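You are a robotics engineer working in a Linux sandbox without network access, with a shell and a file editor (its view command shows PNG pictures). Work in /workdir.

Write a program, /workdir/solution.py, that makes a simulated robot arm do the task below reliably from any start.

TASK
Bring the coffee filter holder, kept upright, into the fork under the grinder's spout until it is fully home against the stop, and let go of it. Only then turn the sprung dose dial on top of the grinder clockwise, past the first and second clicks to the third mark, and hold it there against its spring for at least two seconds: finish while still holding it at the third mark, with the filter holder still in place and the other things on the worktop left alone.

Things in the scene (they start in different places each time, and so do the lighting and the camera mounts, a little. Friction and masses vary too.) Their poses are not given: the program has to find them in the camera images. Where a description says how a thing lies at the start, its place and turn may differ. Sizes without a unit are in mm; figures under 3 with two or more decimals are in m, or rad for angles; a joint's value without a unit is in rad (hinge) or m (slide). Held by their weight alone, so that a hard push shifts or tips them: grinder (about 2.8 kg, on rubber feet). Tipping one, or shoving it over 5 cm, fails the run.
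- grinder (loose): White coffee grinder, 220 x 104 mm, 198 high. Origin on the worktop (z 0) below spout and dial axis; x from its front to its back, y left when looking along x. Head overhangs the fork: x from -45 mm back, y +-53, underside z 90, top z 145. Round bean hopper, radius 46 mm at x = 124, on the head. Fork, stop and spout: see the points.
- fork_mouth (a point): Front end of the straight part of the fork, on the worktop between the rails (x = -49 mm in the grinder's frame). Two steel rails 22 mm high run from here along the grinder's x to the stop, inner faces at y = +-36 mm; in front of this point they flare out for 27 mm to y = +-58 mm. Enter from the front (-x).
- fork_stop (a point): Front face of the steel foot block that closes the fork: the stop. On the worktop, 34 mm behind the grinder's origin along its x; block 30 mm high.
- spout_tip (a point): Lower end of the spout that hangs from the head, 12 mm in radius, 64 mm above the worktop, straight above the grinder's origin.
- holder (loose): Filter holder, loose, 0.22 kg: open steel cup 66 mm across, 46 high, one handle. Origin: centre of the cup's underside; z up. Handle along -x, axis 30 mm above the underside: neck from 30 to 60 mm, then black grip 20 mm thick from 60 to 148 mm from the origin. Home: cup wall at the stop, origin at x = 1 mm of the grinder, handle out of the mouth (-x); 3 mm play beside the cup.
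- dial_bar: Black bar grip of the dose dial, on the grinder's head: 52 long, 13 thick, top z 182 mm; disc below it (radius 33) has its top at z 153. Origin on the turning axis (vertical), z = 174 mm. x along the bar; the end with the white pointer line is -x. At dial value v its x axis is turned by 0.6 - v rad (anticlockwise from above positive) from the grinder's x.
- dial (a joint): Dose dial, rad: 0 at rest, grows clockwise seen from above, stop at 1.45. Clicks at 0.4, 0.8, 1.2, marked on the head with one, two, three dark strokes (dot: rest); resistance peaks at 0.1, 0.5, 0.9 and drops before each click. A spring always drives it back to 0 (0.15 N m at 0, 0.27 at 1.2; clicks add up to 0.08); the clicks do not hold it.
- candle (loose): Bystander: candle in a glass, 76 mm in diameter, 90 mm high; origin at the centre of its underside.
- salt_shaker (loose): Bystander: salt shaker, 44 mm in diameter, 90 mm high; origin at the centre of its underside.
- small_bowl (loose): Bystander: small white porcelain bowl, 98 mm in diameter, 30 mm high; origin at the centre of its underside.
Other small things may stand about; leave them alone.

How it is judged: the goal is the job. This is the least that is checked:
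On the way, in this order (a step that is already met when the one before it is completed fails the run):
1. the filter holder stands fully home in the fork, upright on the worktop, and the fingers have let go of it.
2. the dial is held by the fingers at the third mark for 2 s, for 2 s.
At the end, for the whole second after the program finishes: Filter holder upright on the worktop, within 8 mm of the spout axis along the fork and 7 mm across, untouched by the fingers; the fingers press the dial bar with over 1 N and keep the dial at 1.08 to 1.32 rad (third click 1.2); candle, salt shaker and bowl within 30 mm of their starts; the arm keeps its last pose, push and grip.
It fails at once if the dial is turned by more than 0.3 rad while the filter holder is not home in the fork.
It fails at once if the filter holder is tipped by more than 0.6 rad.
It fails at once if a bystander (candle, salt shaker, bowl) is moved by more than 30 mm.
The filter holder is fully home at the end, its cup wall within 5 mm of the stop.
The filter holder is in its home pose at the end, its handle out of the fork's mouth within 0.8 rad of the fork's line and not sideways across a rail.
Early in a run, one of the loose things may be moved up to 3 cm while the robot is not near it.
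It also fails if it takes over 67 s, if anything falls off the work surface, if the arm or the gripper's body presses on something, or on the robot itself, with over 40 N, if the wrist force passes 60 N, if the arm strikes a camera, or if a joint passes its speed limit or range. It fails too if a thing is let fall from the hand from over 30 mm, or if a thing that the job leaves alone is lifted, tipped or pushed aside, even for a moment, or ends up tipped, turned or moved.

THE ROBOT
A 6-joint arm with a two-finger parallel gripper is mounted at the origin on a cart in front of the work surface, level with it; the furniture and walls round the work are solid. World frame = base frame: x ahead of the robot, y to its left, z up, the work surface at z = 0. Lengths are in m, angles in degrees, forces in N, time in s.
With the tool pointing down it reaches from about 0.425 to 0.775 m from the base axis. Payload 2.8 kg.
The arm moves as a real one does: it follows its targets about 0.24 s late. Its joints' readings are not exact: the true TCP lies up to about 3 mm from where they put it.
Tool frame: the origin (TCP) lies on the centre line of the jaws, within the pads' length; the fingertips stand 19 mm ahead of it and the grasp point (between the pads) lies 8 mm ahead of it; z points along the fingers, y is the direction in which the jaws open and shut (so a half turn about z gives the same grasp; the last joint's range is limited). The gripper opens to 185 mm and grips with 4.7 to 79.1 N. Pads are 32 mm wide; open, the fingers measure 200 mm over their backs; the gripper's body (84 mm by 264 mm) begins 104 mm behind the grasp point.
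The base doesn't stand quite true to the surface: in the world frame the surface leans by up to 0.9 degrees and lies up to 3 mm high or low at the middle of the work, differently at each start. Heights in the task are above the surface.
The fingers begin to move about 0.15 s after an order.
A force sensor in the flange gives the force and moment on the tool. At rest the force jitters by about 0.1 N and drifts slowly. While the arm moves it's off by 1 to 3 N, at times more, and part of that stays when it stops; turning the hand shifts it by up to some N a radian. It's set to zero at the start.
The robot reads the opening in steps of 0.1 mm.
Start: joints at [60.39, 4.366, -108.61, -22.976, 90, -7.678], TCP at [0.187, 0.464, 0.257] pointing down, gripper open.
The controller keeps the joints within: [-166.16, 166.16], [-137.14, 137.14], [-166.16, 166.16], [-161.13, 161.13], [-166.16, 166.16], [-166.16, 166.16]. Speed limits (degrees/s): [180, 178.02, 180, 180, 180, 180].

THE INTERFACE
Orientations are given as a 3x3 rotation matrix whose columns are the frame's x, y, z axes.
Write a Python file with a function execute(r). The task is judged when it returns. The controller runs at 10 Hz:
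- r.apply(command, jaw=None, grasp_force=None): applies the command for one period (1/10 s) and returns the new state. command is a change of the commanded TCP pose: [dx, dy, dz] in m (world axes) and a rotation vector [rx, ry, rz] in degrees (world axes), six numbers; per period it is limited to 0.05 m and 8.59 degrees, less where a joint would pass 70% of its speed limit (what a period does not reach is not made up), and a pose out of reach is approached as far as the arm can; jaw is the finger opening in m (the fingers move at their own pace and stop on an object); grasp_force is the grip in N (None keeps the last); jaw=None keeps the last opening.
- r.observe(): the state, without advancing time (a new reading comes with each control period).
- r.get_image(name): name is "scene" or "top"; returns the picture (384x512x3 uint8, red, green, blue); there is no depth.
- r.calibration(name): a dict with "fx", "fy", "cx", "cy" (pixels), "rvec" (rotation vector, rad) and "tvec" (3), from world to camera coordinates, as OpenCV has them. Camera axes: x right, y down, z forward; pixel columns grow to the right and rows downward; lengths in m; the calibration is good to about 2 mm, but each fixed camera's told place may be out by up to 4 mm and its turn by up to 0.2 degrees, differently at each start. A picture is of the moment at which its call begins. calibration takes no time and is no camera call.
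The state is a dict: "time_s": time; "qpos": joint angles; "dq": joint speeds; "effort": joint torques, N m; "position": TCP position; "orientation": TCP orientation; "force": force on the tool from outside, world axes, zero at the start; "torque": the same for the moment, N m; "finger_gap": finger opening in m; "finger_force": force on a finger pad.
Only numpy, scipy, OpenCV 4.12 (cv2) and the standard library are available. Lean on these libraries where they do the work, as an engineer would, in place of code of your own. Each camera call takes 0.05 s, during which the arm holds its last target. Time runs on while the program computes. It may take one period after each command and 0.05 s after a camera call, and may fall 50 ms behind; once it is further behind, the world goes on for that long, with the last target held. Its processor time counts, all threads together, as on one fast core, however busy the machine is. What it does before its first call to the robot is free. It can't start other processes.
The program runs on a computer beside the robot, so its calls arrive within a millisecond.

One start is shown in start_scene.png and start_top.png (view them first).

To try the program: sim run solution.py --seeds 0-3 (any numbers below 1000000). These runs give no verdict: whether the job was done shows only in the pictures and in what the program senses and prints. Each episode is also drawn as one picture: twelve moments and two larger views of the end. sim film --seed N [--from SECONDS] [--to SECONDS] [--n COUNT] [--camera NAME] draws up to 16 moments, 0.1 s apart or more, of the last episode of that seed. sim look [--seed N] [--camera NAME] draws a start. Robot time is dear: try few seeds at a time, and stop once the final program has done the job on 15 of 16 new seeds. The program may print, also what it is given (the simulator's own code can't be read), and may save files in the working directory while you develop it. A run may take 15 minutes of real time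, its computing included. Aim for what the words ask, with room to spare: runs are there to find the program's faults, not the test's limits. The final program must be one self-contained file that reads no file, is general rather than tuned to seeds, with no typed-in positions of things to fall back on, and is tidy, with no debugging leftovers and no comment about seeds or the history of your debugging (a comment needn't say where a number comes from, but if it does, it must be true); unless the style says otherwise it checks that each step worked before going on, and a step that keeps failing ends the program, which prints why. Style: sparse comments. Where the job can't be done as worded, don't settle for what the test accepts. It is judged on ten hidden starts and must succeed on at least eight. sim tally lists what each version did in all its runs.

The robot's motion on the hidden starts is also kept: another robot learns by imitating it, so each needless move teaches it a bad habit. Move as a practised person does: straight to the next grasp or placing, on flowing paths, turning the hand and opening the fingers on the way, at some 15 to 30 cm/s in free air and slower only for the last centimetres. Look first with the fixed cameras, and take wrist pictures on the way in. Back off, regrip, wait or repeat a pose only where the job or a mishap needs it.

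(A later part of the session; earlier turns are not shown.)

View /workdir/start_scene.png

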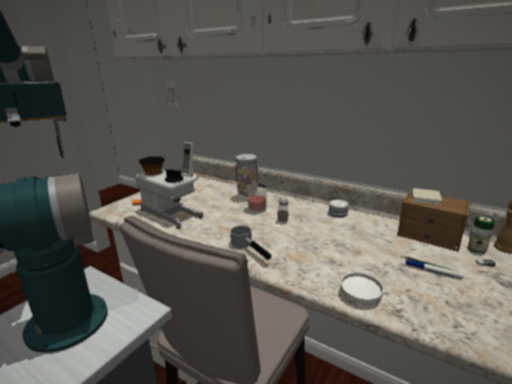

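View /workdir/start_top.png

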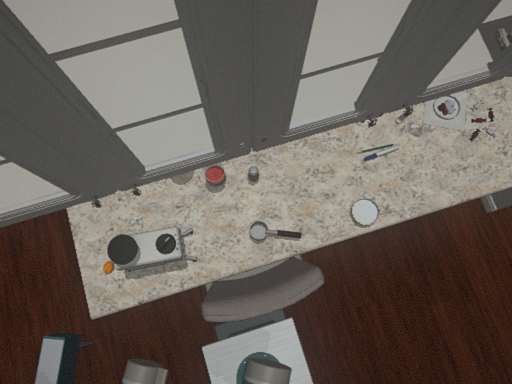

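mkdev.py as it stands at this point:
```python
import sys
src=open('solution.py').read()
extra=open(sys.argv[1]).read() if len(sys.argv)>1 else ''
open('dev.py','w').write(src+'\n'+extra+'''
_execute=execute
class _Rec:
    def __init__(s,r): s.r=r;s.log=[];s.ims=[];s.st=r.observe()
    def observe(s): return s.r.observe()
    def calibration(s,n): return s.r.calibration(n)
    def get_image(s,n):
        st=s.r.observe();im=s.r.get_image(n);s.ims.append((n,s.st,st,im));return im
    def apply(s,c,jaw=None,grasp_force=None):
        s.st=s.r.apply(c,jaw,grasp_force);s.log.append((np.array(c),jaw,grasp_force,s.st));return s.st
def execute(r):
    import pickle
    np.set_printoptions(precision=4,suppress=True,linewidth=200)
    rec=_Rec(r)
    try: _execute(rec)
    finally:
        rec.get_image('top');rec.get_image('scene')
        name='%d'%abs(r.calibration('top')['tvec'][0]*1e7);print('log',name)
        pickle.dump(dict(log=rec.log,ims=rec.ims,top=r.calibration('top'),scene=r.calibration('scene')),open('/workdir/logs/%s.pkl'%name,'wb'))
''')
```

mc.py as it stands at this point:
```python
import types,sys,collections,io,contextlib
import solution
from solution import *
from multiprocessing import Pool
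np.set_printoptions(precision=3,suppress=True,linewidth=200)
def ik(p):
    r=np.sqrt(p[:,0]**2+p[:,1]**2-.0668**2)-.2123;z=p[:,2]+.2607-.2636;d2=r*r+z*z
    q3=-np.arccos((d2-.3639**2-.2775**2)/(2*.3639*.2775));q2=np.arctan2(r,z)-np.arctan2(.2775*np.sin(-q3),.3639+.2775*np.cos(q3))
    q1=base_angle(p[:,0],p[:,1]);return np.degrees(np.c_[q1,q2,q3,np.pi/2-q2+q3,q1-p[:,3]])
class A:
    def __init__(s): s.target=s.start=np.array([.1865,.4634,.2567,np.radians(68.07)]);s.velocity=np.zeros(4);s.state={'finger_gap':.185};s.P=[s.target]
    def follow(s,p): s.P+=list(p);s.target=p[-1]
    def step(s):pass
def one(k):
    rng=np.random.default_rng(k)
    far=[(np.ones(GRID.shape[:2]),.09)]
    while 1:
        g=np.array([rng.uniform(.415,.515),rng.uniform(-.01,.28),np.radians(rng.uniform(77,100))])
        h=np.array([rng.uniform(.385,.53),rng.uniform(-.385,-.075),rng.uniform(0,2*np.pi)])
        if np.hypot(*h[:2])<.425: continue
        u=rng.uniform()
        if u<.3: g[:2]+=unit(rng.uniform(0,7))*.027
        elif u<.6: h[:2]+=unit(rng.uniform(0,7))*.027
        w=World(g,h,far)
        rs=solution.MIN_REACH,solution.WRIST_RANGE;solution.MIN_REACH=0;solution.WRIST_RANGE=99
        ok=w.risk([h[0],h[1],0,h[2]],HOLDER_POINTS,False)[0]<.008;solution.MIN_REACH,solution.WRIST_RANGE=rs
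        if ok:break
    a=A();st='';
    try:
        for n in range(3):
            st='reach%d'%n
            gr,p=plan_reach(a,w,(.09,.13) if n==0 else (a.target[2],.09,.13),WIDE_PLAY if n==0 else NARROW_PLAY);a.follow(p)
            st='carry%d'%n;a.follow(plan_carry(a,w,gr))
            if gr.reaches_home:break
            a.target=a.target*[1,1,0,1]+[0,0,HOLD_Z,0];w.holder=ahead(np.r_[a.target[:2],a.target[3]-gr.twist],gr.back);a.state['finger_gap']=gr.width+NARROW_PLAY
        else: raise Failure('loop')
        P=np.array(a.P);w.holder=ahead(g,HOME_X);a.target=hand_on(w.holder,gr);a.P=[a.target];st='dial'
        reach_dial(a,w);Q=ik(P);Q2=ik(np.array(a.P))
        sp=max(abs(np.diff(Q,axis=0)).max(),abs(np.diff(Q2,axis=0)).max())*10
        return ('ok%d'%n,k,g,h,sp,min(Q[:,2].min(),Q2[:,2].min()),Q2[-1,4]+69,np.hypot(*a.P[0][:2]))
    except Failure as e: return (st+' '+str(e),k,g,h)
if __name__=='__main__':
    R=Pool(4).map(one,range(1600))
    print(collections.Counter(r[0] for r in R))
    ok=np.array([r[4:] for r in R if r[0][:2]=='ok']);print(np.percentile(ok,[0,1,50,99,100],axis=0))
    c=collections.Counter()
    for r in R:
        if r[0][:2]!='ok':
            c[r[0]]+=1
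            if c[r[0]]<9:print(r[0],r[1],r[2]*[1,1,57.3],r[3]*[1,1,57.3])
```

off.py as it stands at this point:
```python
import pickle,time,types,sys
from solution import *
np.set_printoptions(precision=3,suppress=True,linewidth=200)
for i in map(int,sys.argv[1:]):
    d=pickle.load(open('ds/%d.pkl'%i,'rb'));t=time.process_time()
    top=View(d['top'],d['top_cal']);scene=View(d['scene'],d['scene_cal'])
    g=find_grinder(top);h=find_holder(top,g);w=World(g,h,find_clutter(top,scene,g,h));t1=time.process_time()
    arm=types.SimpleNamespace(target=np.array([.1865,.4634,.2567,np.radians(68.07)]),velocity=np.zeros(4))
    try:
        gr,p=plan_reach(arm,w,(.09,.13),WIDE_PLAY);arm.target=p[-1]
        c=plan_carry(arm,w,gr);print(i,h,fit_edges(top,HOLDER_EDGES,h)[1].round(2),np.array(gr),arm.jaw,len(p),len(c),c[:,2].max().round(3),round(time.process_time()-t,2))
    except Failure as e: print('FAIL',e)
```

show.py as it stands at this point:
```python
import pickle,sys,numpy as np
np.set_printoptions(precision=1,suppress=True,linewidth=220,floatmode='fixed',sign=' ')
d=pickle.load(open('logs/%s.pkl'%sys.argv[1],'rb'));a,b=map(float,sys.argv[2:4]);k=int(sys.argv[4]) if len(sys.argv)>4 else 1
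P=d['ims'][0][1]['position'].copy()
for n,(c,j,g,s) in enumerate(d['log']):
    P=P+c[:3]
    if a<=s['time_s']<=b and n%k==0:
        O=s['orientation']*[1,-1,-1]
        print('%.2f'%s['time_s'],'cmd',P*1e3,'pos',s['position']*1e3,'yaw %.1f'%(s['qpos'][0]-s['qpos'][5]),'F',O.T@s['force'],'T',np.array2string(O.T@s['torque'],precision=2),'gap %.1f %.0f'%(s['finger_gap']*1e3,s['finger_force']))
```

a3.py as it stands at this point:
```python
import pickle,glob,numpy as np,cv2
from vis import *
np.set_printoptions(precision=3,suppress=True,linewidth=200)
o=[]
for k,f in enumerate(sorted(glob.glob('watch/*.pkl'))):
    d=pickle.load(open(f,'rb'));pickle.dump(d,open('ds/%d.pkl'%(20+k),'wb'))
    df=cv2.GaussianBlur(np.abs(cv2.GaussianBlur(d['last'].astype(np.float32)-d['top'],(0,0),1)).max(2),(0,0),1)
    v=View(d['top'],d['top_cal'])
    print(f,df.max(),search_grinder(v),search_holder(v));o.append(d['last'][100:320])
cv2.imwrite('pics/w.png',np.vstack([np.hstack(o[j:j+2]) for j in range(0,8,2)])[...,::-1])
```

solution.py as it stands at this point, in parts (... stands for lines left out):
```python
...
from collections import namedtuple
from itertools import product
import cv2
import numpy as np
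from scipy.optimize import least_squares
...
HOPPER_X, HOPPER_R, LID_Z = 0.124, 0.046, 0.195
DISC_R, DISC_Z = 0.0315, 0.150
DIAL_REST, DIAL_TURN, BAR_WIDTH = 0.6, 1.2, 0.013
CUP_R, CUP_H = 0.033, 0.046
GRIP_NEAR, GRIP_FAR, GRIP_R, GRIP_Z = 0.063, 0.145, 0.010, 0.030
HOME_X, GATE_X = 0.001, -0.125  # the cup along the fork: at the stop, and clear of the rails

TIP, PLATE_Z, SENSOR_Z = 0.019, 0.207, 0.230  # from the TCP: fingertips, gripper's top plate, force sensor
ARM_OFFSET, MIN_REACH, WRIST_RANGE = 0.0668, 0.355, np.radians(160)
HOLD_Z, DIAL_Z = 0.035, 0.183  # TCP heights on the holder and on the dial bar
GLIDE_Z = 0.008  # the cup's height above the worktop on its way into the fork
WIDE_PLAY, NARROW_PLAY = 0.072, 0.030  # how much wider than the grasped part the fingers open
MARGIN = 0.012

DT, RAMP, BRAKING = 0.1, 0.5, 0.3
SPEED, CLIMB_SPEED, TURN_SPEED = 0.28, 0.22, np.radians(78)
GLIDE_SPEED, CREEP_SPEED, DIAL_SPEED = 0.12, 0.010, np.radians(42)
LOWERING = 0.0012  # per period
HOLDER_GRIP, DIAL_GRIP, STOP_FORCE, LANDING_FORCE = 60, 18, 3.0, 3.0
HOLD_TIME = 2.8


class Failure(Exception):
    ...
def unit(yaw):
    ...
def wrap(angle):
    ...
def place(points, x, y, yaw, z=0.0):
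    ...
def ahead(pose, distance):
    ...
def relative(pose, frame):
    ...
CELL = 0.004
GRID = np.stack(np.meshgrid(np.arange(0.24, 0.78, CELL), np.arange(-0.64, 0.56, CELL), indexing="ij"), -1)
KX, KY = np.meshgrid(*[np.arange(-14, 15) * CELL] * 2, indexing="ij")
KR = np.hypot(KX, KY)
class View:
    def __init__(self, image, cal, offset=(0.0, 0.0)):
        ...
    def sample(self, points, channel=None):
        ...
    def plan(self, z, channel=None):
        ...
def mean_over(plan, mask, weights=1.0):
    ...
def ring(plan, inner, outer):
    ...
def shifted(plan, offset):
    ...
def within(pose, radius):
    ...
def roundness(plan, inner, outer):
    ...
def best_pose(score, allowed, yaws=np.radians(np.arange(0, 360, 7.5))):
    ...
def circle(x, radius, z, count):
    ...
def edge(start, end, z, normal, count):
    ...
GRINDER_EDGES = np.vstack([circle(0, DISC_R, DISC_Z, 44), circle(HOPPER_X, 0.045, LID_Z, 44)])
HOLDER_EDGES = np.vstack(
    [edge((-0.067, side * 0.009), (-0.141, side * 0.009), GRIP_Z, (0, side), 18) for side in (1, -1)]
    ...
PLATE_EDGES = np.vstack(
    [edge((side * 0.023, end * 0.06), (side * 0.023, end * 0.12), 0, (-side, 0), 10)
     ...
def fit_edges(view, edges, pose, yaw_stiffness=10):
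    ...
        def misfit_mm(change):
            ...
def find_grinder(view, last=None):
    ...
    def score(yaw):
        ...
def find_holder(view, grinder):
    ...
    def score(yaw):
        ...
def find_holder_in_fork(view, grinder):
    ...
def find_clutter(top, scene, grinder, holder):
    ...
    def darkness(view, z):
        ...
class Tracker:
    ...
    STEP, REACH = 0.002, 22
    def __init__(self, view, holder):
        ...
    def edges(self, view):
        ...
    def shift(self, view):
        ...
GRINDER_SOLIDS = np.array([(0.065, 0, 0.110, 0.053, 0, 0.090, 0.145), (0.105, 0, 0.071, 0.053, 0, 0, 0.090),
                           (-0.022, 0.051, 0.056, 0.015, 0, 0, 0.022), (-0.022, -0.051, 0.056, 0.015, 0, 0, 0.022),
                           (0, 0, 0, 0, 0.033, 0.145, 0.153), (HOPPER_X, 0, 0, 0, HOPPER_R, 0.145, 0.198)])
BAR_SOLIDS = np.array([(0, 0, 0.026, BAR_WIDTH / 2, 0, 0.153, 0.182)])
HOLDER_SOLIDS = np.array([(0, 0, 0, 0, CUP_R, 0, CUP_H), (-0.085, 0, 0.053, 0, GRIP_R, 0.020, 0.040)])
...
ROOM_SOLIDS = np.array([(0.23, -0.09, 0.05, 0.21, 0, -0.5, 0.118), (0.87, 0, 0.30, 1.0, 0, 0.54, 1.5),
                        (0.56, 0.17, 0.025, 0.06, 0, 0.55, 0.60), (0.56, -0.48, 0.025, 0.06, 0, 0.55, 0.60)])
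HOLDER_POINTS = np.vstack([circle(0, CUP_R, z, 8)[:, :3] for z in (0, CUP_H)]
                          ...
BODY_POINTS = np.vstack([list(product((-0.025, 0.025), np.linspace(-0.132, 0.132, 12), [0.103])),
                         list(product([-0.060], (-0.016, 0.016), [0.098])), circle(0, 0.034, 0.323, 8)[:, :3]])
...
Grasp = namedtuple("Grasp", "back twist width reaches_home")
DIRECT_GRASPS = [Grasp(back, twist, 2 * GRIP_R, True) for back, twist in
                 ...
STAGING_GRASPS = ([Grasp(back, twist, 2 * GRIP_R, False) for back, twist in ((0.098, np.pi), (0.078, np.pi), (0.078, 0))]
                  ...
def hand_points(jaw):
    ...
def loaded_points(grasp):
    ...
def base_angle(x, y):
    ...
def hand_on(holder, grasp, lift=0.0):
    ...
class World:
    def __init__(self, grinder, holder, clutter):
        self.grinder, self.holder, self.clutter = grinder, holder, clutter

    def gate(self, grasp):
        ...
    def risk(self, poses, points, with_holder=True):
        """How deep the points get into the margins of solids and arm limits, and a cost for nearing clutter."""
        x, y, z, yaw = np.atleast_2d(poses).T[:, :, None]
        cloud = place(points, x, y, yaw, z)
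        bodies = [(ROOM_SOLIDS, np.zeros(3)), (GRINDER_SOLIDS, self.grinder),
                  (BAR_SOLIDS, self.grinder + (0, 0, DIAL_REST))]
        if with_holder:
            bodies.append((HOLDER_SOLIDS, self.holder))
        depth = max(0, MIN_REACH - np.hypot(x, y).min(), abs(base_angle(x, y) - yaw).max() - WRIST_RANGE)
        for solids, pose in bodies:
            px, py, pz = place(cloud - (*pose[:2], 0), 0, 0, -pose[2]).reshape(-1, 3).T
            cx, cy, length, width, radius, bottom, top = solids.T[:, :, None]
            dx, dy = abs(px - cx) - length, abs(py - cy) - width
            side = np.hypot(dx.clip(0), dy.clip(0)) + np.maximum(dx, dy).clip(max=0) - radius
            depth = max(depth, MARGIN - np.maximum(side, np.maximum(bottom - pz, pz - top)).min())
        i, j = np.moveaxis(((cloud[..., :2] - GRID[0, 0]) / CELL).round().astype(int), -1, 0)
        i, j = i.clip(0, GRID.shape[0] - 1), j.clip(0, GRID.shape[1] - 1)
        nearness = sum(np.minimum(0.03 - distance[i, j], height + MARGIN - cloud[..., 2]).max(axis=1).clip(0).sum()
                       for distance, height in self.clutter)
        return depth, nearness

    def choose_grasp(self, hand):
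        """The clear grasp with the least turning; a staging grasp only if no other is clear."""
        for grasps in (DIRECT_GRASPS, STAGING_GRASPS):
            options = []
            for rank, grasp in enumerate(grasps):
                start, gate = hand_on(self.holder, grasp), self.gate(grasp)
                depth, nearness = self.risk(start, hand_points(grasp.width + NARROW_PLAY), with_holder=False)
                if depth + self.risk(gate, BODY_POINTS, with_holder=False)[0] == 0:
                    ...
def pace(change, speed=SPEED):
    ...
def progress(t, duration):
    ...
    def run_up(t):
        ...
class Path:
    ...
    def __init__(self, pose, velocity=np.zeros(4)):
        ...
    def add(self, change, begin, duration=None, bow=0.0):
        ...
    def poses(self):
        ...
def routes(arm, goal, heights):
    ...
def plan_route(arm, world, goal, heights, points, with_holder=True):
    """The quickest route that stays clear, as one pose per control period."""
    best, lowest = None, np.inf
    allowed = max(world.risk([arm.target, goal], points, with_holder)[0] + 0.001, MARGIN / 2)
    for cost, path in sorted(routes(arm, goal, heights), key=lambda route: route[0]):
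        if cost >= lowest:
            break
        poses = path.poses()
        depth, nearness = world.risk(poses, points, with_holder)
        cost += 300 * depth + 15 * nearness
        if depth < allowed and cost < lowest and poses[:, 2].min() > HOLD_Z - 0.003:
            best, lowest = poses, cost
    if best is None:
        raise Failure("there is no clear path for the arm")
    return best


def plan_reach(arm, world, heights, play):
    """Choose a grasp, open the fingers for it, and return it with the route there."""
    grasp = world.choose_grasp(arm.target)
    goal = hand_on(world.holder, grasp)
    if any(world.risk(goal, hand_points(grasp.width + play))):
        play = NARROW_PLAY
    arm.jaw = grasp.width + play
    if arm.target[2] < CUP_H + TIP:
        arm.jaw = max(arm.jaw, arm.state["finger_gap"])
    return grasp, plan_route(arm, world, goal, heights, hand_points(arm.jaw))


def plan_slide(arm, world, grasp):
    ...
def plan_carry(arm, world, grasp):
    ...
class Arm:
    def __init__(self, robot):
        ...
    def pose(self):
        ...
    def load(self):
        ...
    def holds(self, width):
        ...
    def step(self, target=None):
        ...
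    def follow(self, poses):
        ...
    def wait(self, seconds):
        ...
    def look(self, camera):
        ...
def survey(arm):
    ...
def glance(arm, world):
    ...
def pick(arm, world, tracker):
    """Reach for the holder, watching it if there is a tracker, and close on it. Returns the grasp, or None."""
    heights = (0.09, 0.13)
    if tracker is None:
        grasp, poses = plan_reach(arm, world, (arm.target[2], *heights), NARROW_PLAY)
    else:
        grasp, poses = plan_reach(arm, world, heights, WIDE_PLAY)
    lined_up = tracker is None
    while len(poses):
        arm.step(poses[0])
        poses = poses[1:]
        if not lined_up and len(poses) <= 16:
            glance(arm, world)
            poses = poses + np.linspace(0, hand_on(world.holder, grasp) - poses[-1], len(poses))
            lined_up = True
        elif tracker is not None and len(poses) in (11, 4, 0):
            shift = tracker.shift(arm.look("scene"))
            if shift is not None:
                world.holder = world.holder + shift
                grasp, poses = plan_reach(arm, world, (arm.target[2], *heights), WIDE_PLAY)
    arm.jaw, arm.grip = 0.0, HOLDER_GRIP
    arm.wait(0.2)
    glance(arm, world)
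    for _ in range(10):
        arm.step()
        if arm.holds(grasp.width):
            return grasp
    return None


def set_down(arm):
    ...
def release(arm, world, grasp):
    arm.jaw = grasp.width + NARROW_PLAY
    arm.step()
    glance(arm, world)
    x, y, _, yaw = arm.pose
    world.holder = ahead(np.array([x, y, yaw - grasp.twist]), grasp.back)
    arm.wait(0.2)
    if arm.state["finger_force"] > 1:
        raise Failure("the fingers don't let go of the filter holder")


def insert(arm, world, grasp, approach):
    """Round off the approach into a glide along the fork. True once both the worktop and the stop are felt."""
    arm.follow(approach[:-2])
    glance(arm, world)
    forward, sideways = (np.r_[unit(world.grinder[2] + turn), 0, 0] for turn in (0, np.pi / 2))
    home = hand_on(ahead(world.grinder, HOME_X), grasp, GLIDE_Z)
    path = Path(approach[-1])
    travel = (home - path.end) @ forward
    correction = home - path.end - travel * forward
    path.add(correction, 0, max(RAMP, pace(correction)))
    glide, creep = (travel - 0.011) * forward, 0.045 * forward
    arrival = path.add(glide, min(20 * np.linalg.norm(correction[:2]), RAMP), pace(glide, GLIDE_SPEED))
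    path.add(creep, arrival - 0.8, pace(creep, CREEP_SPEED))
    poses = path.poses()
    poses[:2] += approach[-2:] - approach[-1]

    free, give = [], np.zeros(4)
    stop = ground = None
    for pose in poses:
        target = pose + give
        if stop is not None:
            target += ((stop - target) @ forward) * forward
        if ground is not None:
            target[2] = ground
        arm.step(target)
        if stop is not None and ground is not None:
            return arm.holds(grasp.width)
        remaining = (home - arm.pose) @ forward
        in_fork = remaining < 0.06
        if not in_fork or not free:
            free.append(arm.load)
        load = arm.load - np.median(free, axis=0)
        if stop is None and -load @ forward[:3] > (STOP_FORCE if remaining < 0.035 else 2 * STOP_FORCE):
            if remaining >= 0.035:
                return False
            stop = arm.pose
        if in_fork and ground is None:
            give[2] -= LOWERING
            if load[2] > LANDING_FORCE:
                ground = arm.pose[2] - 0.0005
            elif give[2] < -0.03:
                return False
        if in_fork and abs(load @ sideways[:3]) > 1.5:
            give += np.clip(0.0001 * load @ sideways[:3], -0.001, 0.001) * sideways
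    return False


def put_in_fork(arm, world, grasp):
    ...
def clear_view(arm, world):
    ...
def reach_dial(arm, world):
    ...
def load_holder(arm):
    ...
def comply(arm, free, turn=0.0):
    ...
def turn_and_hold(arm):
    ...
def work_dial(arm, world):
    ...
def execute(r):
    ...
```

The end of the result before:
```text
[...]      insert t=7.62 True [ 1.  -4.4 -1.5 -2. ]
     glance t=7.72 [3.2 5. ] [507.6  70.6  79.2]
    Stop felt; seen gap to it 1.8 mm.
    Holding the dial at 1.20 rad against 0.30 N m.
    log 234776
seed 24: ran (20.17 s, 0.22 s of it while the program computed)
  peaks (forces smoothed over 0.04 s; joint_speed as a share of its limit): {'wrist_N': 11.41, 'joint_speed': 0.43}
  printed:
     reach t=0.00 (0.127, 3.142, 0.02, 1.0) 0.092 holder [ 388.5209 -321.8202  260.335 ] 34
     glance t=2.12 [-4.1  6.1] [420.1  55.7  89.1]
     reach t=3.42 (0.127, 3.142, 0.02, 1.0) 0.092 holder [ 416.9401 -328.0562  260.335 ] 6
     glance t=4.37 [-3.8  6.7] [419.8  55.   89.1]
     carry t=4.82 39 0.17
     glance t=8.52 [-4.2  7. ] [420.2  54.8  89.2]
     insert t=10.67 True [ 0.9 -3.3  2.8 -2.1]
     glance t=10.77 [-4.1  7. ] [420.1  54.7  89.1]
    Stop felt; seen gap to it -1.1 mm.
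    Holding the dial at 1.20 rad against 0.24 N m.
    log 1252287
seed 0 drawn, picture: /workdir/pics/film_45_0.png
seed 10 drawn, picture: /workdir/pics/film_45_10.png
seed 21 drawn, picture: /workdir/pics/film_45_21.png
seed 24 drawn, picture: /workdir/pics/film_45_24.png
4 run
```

```bash
cd /workdir; python3 - <<'E'
s=open('solution.py').read()
def rep(a,b):
    global s
    assert s.count(a)==1,a
    s=s.replace(a,b)
rep('''        self.grinder, self.holder, self.clutter = grinder, holder, clutter
''','''        self.grinder, self.holder, self.clutter = grinder, holder, clutter
        self.grinder_may_move = True
''')
rep('''MARGIN = 0.012
''','''MARGIN, NUDGE = 0.012, 0.030  # clearance to keep; how far a thing may be moved early in the run
''')
rep('''and a cost for nearing clutter."""''','''and a cost for near things."""''')
rep('''        for solids, pose in bodies:
            px, py, pz = place(cloud - (*pose[:2], 0), 0, 0, -pose[2]).reshape(-1, 3).T
            cx, cy, length, width, radius, bottom, top = solids.T[:, :, None]
            dx, dy = abs(px - cx) - length, abs(py - cy) - width
            side = np.hypot(dx.clip(0), dy.clip(0)) + np.maximum(dx, dy).clip(max=0) - radius
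            depth = max(depth, MARGIN - np.maximum(side, np.maximum(bottom - pz, pz - top)).min())
        i, j = np.moveaxis(((cloud[..., :2] - GRID[0, 0]) / CELL).round().astype(int), -1, 0)
        i, j = i.clip(0, GRID.shape[0] - 1), j.clip(0, GRID.shape[1] - 1)
        nearness = sum(np.minimum(0.03 - distance[i, j], height + MARGIN - cloud[..., 2]).max(axis=1).clip(0).sum()
                       for distance, height in self.clutter)
        return depth, nearness
''','''        i, j = np.moveaxis(((cloud[..., :2] - GRID[0, 0]) / CELL).round().astype(int), -1, 0)
        i, j = i.clip(0, GRID.shape[0] - 1), j.clip(0, GRID.shape[1] - 1)
        near = [np.minimum(NUDGE - distance[i, j], height + MARGIN - cloud[..., 2]) for distance, height in self.clutter]
        for solids, pose in bodies:
            px, py, pz = np.moveaxis(place(cloud - (*pose[:2], 0), 0, 0, -pose[2]), -1, 0)
            cx, cy, length, width, radius, bottom, top = solids.T[:, :, None, None]
            dx, dy = abs(px - cx) - length, abs(py - cy) - width
            beside = np.hypot(dx.clip(0), dy.clip(0)) + np.maximum(dx, dy).clip(max=0) - radius
            beyond = np.maximum(bottom - pz, pz - top)
            depth = max(depth, MARGIN - np.maximum(beside, beyond).min())
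            if solids is GRINDER_SOLIDS and self.grinder_may_move:
                near.append(np.minimum(NUDGE + MARGIN - beside, MARGIN - beyond).max(axis=0))
        return depth, np.max(near, axis=2).clip(0).sum()
''')
rep('''    allowed = max(world.risk([arm.target, goal], points, with_holder)[0] + 0.001, MARGIN / 2)
''','''    allowed = max(world.risk([arm.target, goal], points, with_holder)[0] + 0.001, MARGIN * 2 / 3)
    if np.linalg.norm(arm.velocity[:3]) > 0.01:
        allowed = np.inf  # already under way: the best route beats an abrupt halt
''')
rep('''        cost += 300 * depth + 15 * nearness
        if depth < allowed and cost < lowest and poses[:, 2].min() > HOLD_Z - 0.003:
''','''        cost += 300 * (depth + max(0, HOLD_Z - poses[:, 2].min())) + 15 * nearness
        if depth < allowed and cost < lowest:
''')
rep('''    if any(world.risk(goal, hand_points(grasp.width + play))):
        play = NARROW_PLAY
    arm.jaw = grasp.width + play
''','''    least = world.risk(goal, hand_points(grasp.width + NARROW_PLAY))
    arm.jaw = next(jaw for jaw in grasp.width + np.linspace(play, NARROW_PLAY, 4)
                   if sum(world.risk(goal, hand_points(jaw))) < sum(least) + 0.002)
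''')
rep('''    heights = (0.09, 0.13)
    if tracker is None:
        grasp, poses = plan_reach(arm, world, (arm.target[2], *heights), NARROW_PLAY)
    else:
        grasp, poses = plan_reach(arm, world, heights, WIDE_PLAY)
''','''    from_above, any_way = (0.09, 0.13), (HOLD_Z, 0.09, 0.13, 0.21)
    if tracker is None:
        grasp, poses = plan_reach(arm, world, any_way, NARROW_PLAY)
    else:
        grasp, poses = plan_reach(arm, world, from_above, WIDE_PLAY)
''')
rep('plan_reach(arm, world, (arm.target[2], *heights), WIDE_PLAY)','plan_reach(arm, world, any_way, WIDE_PLAY)')
rep('''    arm.wait(0.2)
    glance(arm, world)
    for _ in range(10):''','''    arm.wait(0.2)
    glance(arm, world)
    world.grinder_may_move = False
    for _ in range(10):''')
open('solution.py','w').write(s)
s=open('mc.py').read()
s=s.replace("(a.target[2],.09,.13)","(HOLD_Z,.09,.13,.21)").replace("a.follow(p)\n","a.follow(p);w.grinder_may_move=False\n")
open('mc.py','w').write(s)
s=open('off.py').read()
s=s.replace("arm.target=p[-1]","arm.target=p[-1];w.grinder_may_move=False")
open('off.py','w').write(s)
E
python3 off.py $(seq 0 27) | cut -c1-3,28-; OMP_NUM_THREADS=1 python3 mc.py
cat > prof.py <<'E'
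import pickle,sys,numpy as np,cv2
o=[]
for name in sys.argv[1:]:
    d=pickle.load(open('logs/%s.pkl'%name,'rb'));S=[l[3] for l in d['log']]
    t=np.array([s['time_s'] for s in S]);P=np.array([s['position'] for s in S]);Y=np.array([s['qpos'][0]-s['qpos'][5] for s in S])
    v=np.linalg.norm(np.diff(P,axis=0),axis=1)/np.diff(t);w=abs(np.diff(Y))/np.diff(t)
    F=np.array([np.hypot(*s['torque'][:2])/.23 for s in S]);Fz=np.array([s['force'][2] for s in S]);G=np.array([s['finger_gap'] for s in S])
    im=np.full((260,1600,3),255,np.uint8)
    for k in range(23):cv2.line(im,(k*55,0),(k*55,260),(225,)*3)
    for k in range(5):cv2.line(im,(0,240-k*60),(1250,240-k*60),(225,)*3)
    for tt,y,c in((t[1:],v*600,(0,0,0)),(t[1:],w*1.5,(0,160,0)),(t,P[:,2]*600,(255,0,0)),(t,F*6,(0,0,255)),(t,Fz*6,(200,0,200)),(t,G*600,(0,180,220))):
        cv2.polylines(im,[np.c_[tt*55,240-y].astype(np.int32)],False,c,1,cv2.LINE_AA)
    cv2.polylines(im,[np.c_[1440-P[:,1]*330,250-(P[:,0]-.1)*330].astype(np.int32)],False,(0,0,0),1,cv2.LINE_AA)
    o.append(im)
cv2.imwrite('pics/w.png',np.vstack(o))
E
python3 prof.py 519393 828757 234776 1252287 900523 595086
```

View /workdir/pics/w.png

```text
0 [73 [0.    3.142 0.066 0.   ] 0.138 34 30 0.063 0.21
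1 [0 [0.127 3.142 0.02  1.   ] 0.092 30 28 0.08 0.2
2 [98 [0.104 0.    0.02  1.   ] 0.092 36 28 0.08 0.19
3 [98 [0.127 3.142 0.02  1.   ] 0.092 35 31 0.08 0.2
4 [0 [0.127 3.142 0.02  1.   ] 0.092 34 26 0.08 0.2
5 [0 [0.104 0.    0.02  1.   ] 0.092 35 26 0.08 0.21
6 [0 [0.127 3.142 0.02  1.   ] 0.092 37 22 0.08 0.21
7 [0 [0.104 0.    0.02  1.   ] 0.092 35 19 0.08 0.21
8 [94 [0.104 0.    0.02  1.   ] 0.092 38 18 0.08 0.21
9 [98 [0.104 0.    0.02  1.   ] 0.092 37 27 0.08 0.21
10 .0 [0.122 3.142 0.02  1.   ] 0.05 43 19 0.08 0.26
11 .0 [0.122 3.142 0.02  1.   ] 0.092 38 18 0.08 0.22
12 .0 [0.104 0.    0.02  1.   ] 0.092 33 24 0.08 0.21
13 .0 [0.127 3.142 0.02  1.   ] 0.092 28 29 0.08 0.21
14 .0 [0.104 0.    0.02  1.   ] 0.092 37 26 0.08 0.22
15 .0 [0.104 0.    0.02  1.   ] 0.092 34 29 0.08 0.21
16 .0 [0.127 3.142 0.02  1.   ] 0.092 40 17 0.08 0.22
17 .98 [0.104 0.    0.02  1.   ] 0.092 37 14 0.08 0.22
18 .0 [0.104 0.    0.02  1.   ] 0.092 39 18 0.08 0.23
19 .88 [0.104 0.    0.02  1.   ] 0.092 37 25 0.08 0.22
20 .0 [0.127 3.142 0.02  1.   ] 0.092 34 39 0.17 0.27
21 .96 [0.104 0.    0.02  1.   ] 0.092 33 10 0.072 0.21
22 .0 [0.104 0.    0.02  1.   ] 0.092 33 10 0.072 0.2
23 .0 [0.104 0.    0.02  1.   ] 0.092 39 15 0.08 0.21
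24 .98 [0.09 0.   0.02 1.  ] 0.092 31 31 0.08 0.23
25 .0 [0.127 0.    0.02  1.   ] 0.092 42 14 0.063 0.31
26 .0 [0.104 0.    0.02  1.   ] 0.092 35 36 0.17 0.28
27 .0 [0.104 0.    0.02  1.   ] 0.092 40 20 0.08 0.21
Counter({'ok0': 1536, 'ok1': 59, 'reach0 there is no clear path for the arm': 3, 'reach0 there is no room to grasp the filter holder': 2})
[[  44.846 -159.815  -73.408    0.375]
 [  49.588 -157.499  -69.421    0.4  ]
 [  74.032 -140.022  -33.78     0.471]
 [ 103.112 -123.611  155.942    0.545]
 [ 112.075 -121.567  164.482    0.569]]
reach0 there is no clear path for the arm 60 [ 0.447 -0.002 78.264] [  0.529  -0.117 198.205]
reach0 there is no clear path for the arm 569 [ 0.495  0.041 94.207] [  0.519  -0.066 183.879]
reach0 there is no room to grasp the filter holder 601 [ 0.498 -0.009 92.402] [  0.527  -0.112 216.381]
reach0 there is no clear path for the arm 786 [ 0.515  0.015 97.895] [  0.528  -0.197 202.331]
reach0 there is no room to grasp the filter holder 965 [ 0.42   0.032 87.536] [  0.46   -0.099 345.613]
```

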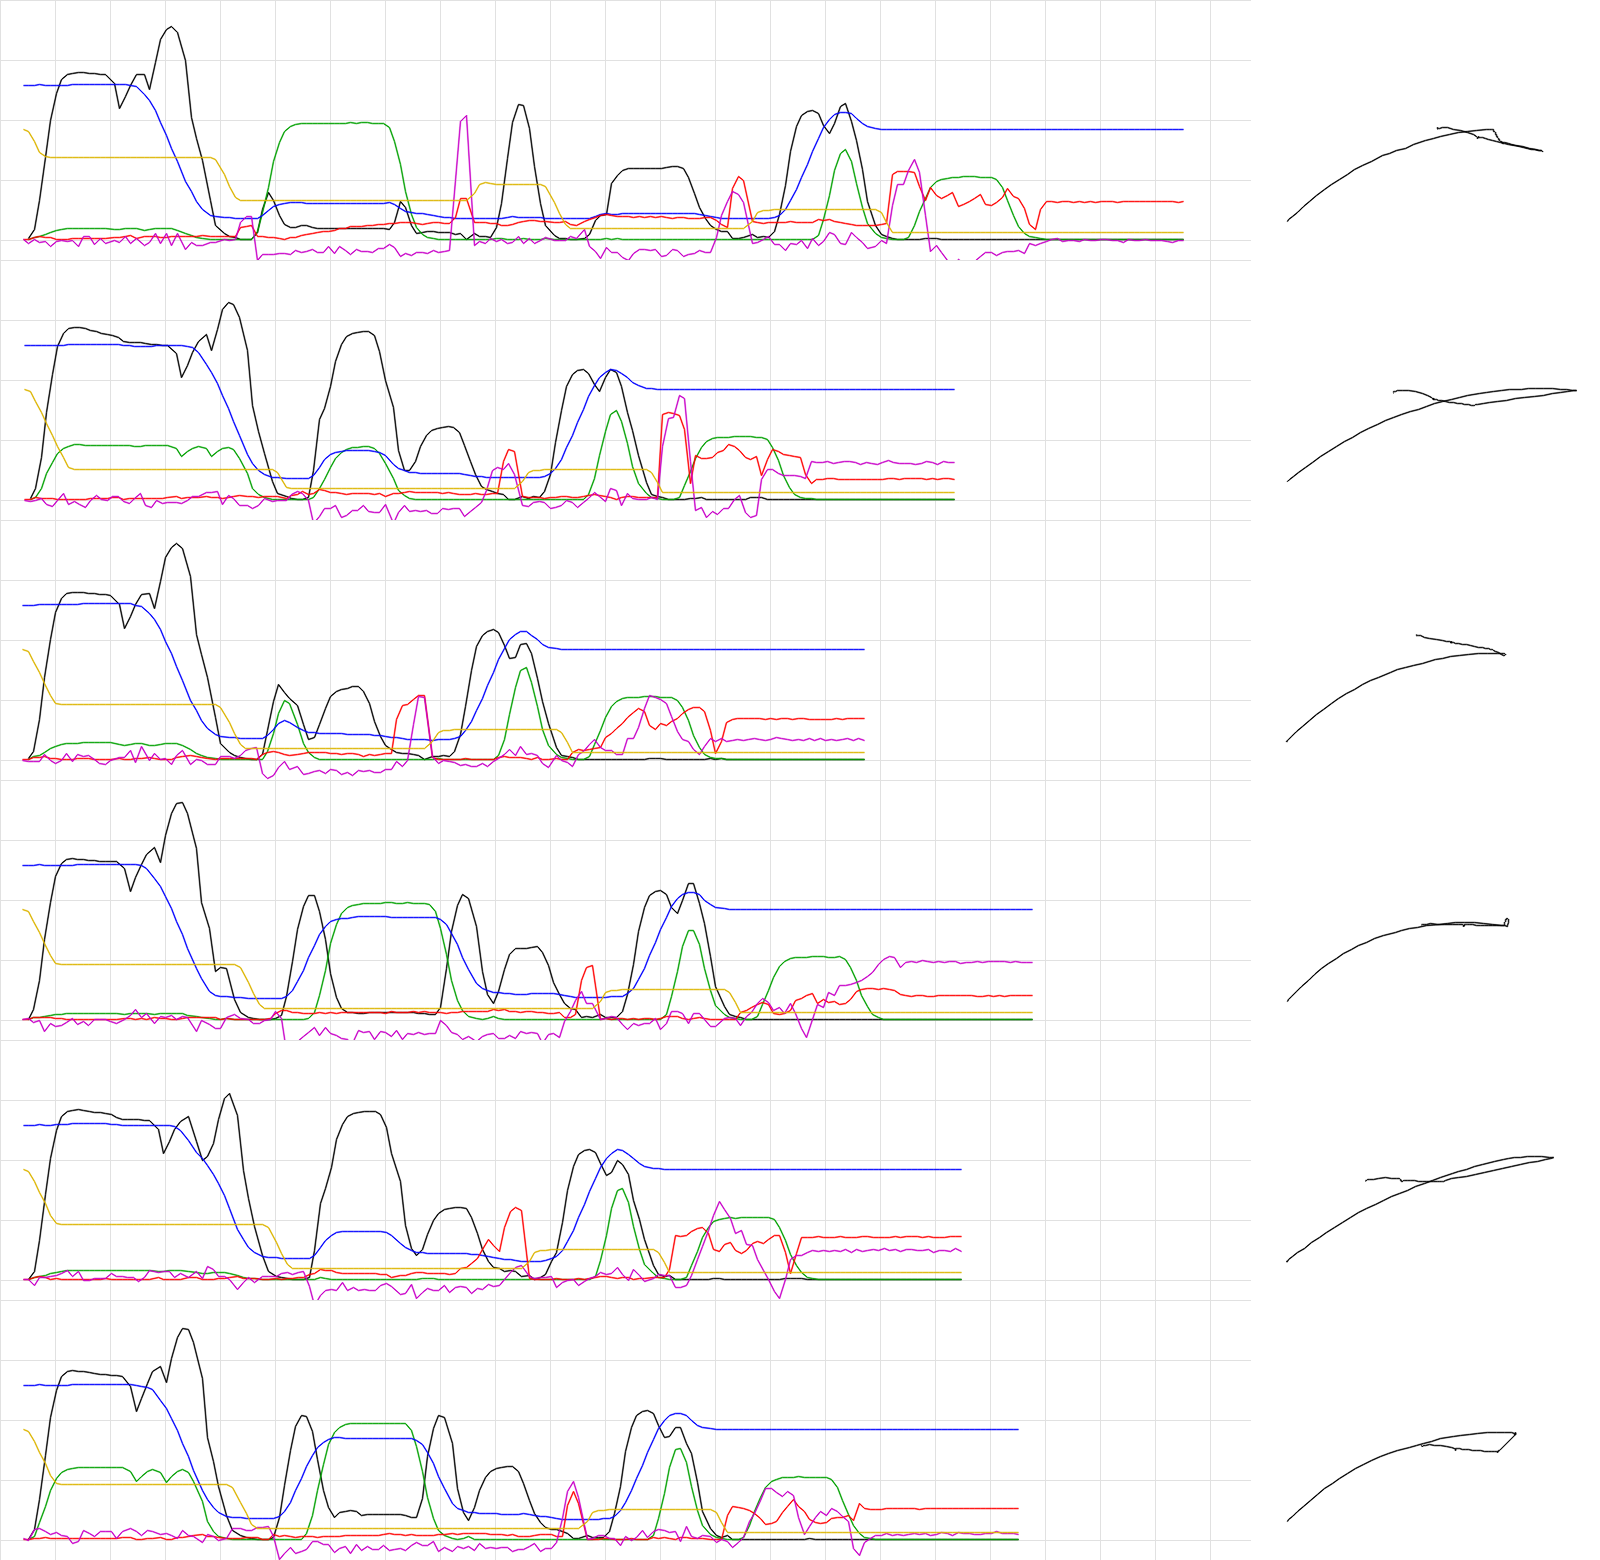

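```bash
cd /workdir; python3 - <<'E'
s=open('solution.py').read()
def rep(a,b):
    global s
    assert s.count(a)==1,a
    s=s.replace(a,b)
rep('0.28, 0.22, np.radians(78)','0.25, 0.19, np.radians(78)')
rep('+ 15 * nearness','+ 30 * nearness')
rep('arm.follow(approach[:-2])','arm.follow(approach[:-3])')
rep('poses[:2] += approach[-2:] - approach[-1]','poses[:3] += approach[-3:] - approach[-1]')
open('solution.py','w').write(s)
E
cat hooks.py - > inj1.py <<'E'
_n={'s':0,'d':0}
_sv=survey
def survey(arm):
    w,t=_sv(arm);_n['s']+=1
    if _n['s']==1: w.holder=ahead(w.holder,-0.075)
    return w,t
_th=turn_and_hold
def turn_and_hold(arm):
    _n['d']+=1
    if _n['d']==1:
        arm.jaw,arm.grip=0.0,18;arm.wait(.8);return False
    return _th(arm)
E
cat hooks.py - > inj2.py <<'E'
_n={'i':0}
_in=insert
_gl=glance
def insert(arm,w,g,a):
    global glance
    _n['i']+=1
    if _n['i']==1:
        def glance(arm,w):
            _gl(arm,w);w.grinder=w.grinder+np.r_[0.010*unit(w.grinder[2]+np.pi/2),0]
        _in(arm,w,g,a);glance=_gl;return False
    if _n['i']==2:
        arm.follow(a);glance(arm,w);p=Path(arm.target);c=hand_on(ahead(w.grinder,-0.012),g,GLIDE_Z)-p.end;p.add(c,0,pace(c,.1));arm.follow(p.poses());arm.wait(.3);set_down(arm);return True
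    return _in(arm,w,g,a)
E
python3 mkdev.py inj1.py; sim run dev.py --seeds 7; python3 mkdev.py inj2.py; sim run dev.py --seeds 8
```

```text
seed 7: ran (36.68 s, 0.48 s of it while the program computed)
  peaks (forces smoothed over 0.04 s; joint_speed as a share of its limit): {'wrist_N': 18.87, 'joint_speed': 0.36}
  printed:
     reach t=0.00 (0.104, 0.0, 0.02, 1.0) 0.092 holder [ 444.9554 -227.3098   -2.3661] 40
     glance t=2.73 [-0.3  1.2] [423.7 151.8  82.6]
     glance t=4.72 [0.5 1.4] [446.1 159.8  82.7]
    Missed the filter holder; looking again.
     reach t=11.38 (0.104, 0.0, 0.02, 1.0) 0.092 holder [ 519.5434 -231.5327   -2.276 ] 39
     glance t=13.98 [0.2 1.2] [446.3 159.9  82.7]
     glance t=15.98 [0.8 1.2] [445.7 160.   82.7]
     carry t=16.43 20 0.08
     glance t=18.13 [1.1 1.5] [445.5 159.7  82.6]
     insert t=20.78 True [ 0.4  2.8  4.8 -0.7]
     glance t=20.88 [0.9 1.1] [445.7 160.1  82.7]
    Stop felt; seen gap to it -0.8 mm.
    Lost the dial; looking again.
     glance t=27.18 [0.9 1.1] [445.7 160.1  82.7]
    Holding the dial at 1.20 rad against 0.27 N m.
    log 1139115
seed 7 drawn, picture: /workdir/pics/film_46_7.png
1 run
seed 8: ran (33.0 s, 0.3 s of it while the program computed)
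  peaks (forces smoothed over 0.04 s; joint_speed as a share of its limit): {'wrist_N': 16.09, 'joint_speed': 0.31}
  printed:
     reach t=0.00 (0.104, 0.0, 0.02, 1.0) 0.092 holder [ 441.9614 -272.7718   19.7305] 43
     glance t=3.02 [-0.6  0.7] [429.9 184.   95.2]
     reach t=3.58 (0.104, 0.0, 0.02, 1.0) 0.092 holder [ 460.1787 -269.2971   19.7305] 12
     glance t=5.17 [-0.7  0.2] [430.  184.6  95.2]
     carry t=5.62 20 0.08
     glance t=7.33 [-0.7 -0.4] [430.  185.2  95.3]
     insert t=9.88 True [ 6.6  0.3 -1.2 -0.6]
    The filter holder didn't seat; backing out.
     glance t=11.57 [-0.8 -0.3] [425.5 186.   93.9]
     glance t=14.93 [-0.8 -0.7] [425.5 186.5  93.9]
    Stop felt; seen gap to it 10.6 mm.
     reach t=17.27 (0.104, 0.0, 0.02, 1.0) 0.05 holder [427.0643 176.9236  93.4436] 17
     glance t=19.30 [-0.9 -0.9] [425.6 186.6  93.9]
     carry t=19.55 16 0.043
     glance t=20.85 [-1.1 -0.5] [425.8 186.2  93.9]
     insert t=23.40 True [ 0.6  0.9  1.9 -1.9]
     glance t=23.50 [-1.  -0.8] [425.6 186.6  93.9]
    Stop felt; seen gap to it 0.3 mm.
    Holding the dial at 1.20 rad against 0.14 N m.
    log 706880
seed 8 drawn, picture: /workdir/pics/film_47_8.png
1 run
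```

View /workdir/pics/film_47_8.png

```bash
cd /workdir; python3 show.py 706880 25.6 31 2; cat > tz.py <<'E'
import pickle,sys,numpy as np,cv2
im=np.full((500,1300,3),255,np.uint8)
for k in range(14):cv2.line(im,(k*100,0),(k*100,500),(225,)*3)
for k in range(5):cv2.line(im,(0,450-k*100),(1300,450-k*100),(225,)*3)
rng=np.random.default_rng(1)
for name in sys.argv[1:]:
    d=pickle.load(open('logs/%s.pkl'%name,'rb'));L=d['log']
    k=max(i for i in range(1,len(L)) if L[i][1]==0 and L[i-1][1]!=0)
    S=[l[3] for l in L[k:]];Y=np.radians([s['qpos'][0]-s['qpos'][5] for s in S]);T=np.array([s['torque'][2] for s in S])
    print(name,'%.3f %.3f'%(T[1],T[-1]-T[1]),'gap',S[-1]['finger_gap'],'turn %.3f'%(Y[4]-Y[-1]))
    cv2.polylines(im,[np.c_[(Y[4]-Y)*1000,450-(T-T[1])*1000].astype(np.int32)],False,rng.integers(0,200,3).tolist(),1,cv2.LINE_AA)
cv2.imwrite('pics/w.png',im)
E
python3 tz.py 706880 1139115 519393 828757 234776 1252287 900523 595086 28883
```

View /workdir/pics/w.png

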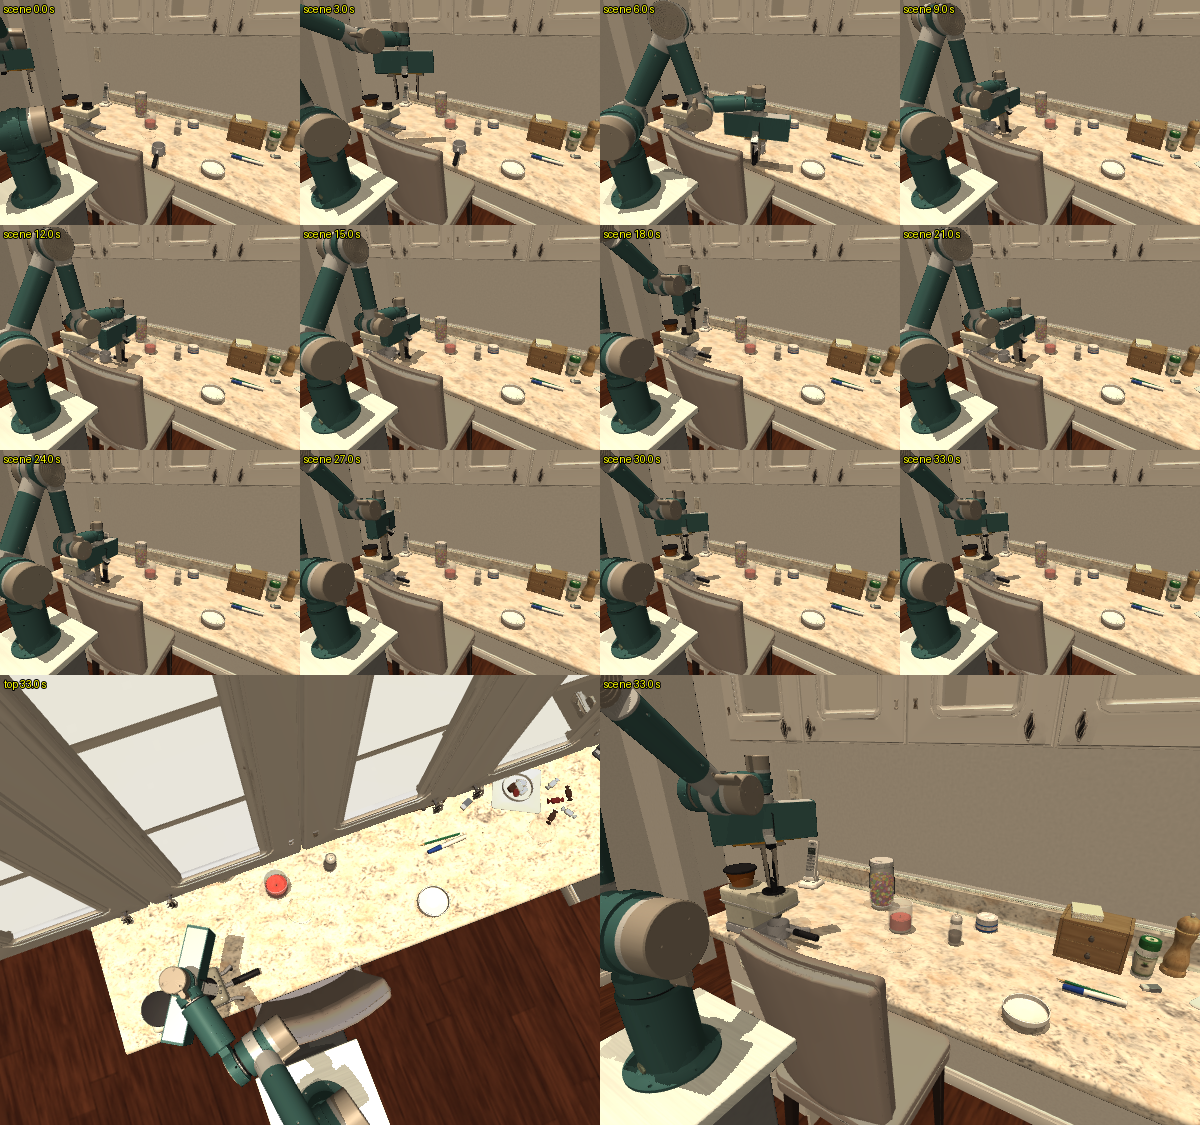

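```text
25.75 cmd [ 425.6  186.6  183.0] pos [ 428.6  180.4  197.1] yaw 126.1 F [-3.9 -5.6  0.1] T [-0.00 -0.04  0.12] gap 50.0 0
26.00 cmd [ 425.6  186.6  183.0] pos [ 426.5  185.7  186.1] yaw 127.9 F [-4.5 -5.2  0.5] T [ 0.03 -0.00  0.12] gap 50.0 0
26.20 cmd [ 425.6  186.6  183.0] pos [ 426.2  186.6  184.7] yaw 128.2 F [-4.7 -5.8 -0.0] T [ 0.01 -0.02  0.12] gap 29.7 0
26.40 cmd [ 425.6  186.6  183.0] pos [ 426.2  186.9  184.3] yaw 128.2 F [-6.0 -4.8  2.6] T [ 0.51  0.23  0.29] gap 12.9 18
26.60 cmd [ 425.5  186.5  183.0] pos [ 426.2  186.9  184.3] yaw 128.0 F [-6.1 -3.7  3.1] T [ 0.77  0.15  0.30] gap 12.9 18
26.80 cmd [ 425.4  186.3  183.1] pos [ 426.2  186.9  184.3] yaw 125.0 F [-3.5 -4.1  5.4] T [ 0.41  0.16  0.30] gap 12.9 18
27.00 cmd [ 425.4  186.3  183.1] pos [ 426.3  187.0  184.3] yaw 118.7 F [-2.8 -6.9  3.6] T [-0.34  0.09  0.41] gap 12.9 18
27.20 cmd [ 425.5  186.3  183.1] pos [ 426.3  187.0  184.3] yaw 110.7 F [-3.1 -9.5  1.3] T [-1.04  0.03  0.30] gap 12.9 18
27.40 cmd [ 425.9  186.5  183.1] pos [ 426.4  187.0  184.4] yaw 102.4 F [ -1.0 -10.9  -1.1] T [-1.68 -0.14  0.29] gap 12.9 18
27.60 cmd [ 426.6  186.6  183.1] pos [ 426.5  187.1  184.3] yaw 94.0 F [-1.4 -8.2  4.2] T [-1.15  0.01  0.38] gap 13.0 18
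27.80 cmd [ 426.9  186.6  183.2] pos [ 426.7  187.1  184.2] yaw 85.6 F [-0.8 -7.4  9.0] T [-1.13  0.45  0.29] gap 12.9 18
28.00 cmd [ 427.4  186.4  183.7] pos [ 426.9  187.1  184.2] yaw 77.2 F [-1.1 -7.4 11.1] T [-1.61  0.29  0.43] gap 13.0 18
28.20 cmd [ 427.9  186.1  184.1] pos [ 427.1  187.1  184.3] yaw 69.1 F [-3.8 -6.8  7.3] T [-1.41  0.85  0.36] gap 13.0 18
28.40 cmd [ 428.3  185.5  184.3] pos [ 427.3  187.0  184.3] yaw 63.0 F [-2.5 -4.5  5.7] T [-1.36  1.01  0.25] gap 12.9 18
28.60 cmd [ 428.6  184.9  184.4] pos [ 427.3  187.0  184.3] yaw 60.5 F [-2.4 -4.9  4.5] T [-1.53  0.87  0.27] gap 12.9 18
28.80 cmd [ 429.0  184.2  184.4] pos [ 427.4  187.0  184.3] yaw 60.0 F [-1.5 -3.3  4.0] T [-1.25  0.65  0.26] gap 12.9 18
29.00 cmd [ 429.0  184.2  184.4] pos [ 427.5  186.8  184.3] yaw 59.8 F [ 3.3  1.9  2.6] T [-0.01 -0.41  0.25] gap 12.9 18
29.20 cmd [ 429.0  184.2  184.4] pos [ 427.7  186.7  184.3] yaw 59.7 F [ 4.4  7.0  2.0] T [ 1.12 -0.80  0.25] gap 12.9 18
29.40 cmd [ 429.0  184.2  184.4] pos [ 427.7  186.7  184.3] yaw 59.7 F [ 4.3  6.7  2.2] T [ 1.16 -0.82  0.24] gap 12.9 18
29.60 cmd [ 429.0  184.2  184.4] pos [ 427.7  186.7  184.3] yaw 59.7 F [ 4.4  6.8  2.3] T [ 1.17 -0.82  0.25] gap 12.9 18
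29.80 cmd [ 429.0  184.2  184.4] pos [ 427.7  186.7  184.3] yaw 59.7 F [ 4.4  6.3  2.3] T [ 1.16 -0.81  0.27] gap 12.9 18
30.00 cmd [ 429.0  184.2  184.4] pos [ 427.7  186.7  184.3] yaw 59.7 F [ 4.3  6.8  2.1] T [ 1.17 -0.81  0.25] gap 12.9 18
30.20 cmd [ 429.0  184.2  184.4] pos [ 427.7  186.7  184.3] yaw 59.7 F [ 4.3  6.6  2.4] T [ 1.16 -0.80  0.26] gap 12.9 18
30.40 cmd [ 429.0  184.2  184.4] pos [ 427.7  186.7  184.3] yaw 59.7 F [ 4.9  6.8  2.4] T [ 1.17 -0.79  0.24] gap 12.9 18
30.60 cmd [ 429.0  184.2  184.4] pos [ 427.7  186.7  184.3] yaw 59.7 F [ 4.3  6.8  2.4] T [ 1.18 -0.80  0.24] gap 12.9 18
30.80 cmd [ 429.0  184.2  184.4] pos [ 427.7  186.7  184.3] yaw 59.7 F [ 4.5  6.8  2.2] T [ 1.17 -0.83  0.25] gap 12.9 18
31.00 cmd [ 429.0  184.2  184.4] pos [ 427.7  186.7  184.3] yaw 59.7 F [ 4.3  6.8  2.1] T [ 1.17 -0.82  0.24] gap 12.9 18
706880 0.113 0.143 gap 0.012932 turn 1.196
1139115 -0.008 0.269 gap 0.012932 turn 1.201
519393 -0.168 0.314 gap 0.012932 turn 1.195
828757 -0.072 0.200 gap 0.012932 turn 1.193
234776 -0.019 0.302 gap 0.012932 turn 1.196
1252287 -0.124 0.243 gap 0.012932 turn 1.197
900523 -0.067 0.371 gap 0.012932 turn 1.195
595086 0.013 0.272 gap 0.012932 turn 1.195
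28883 0.026 0.245 gap 0.012932 turn 1.200
```

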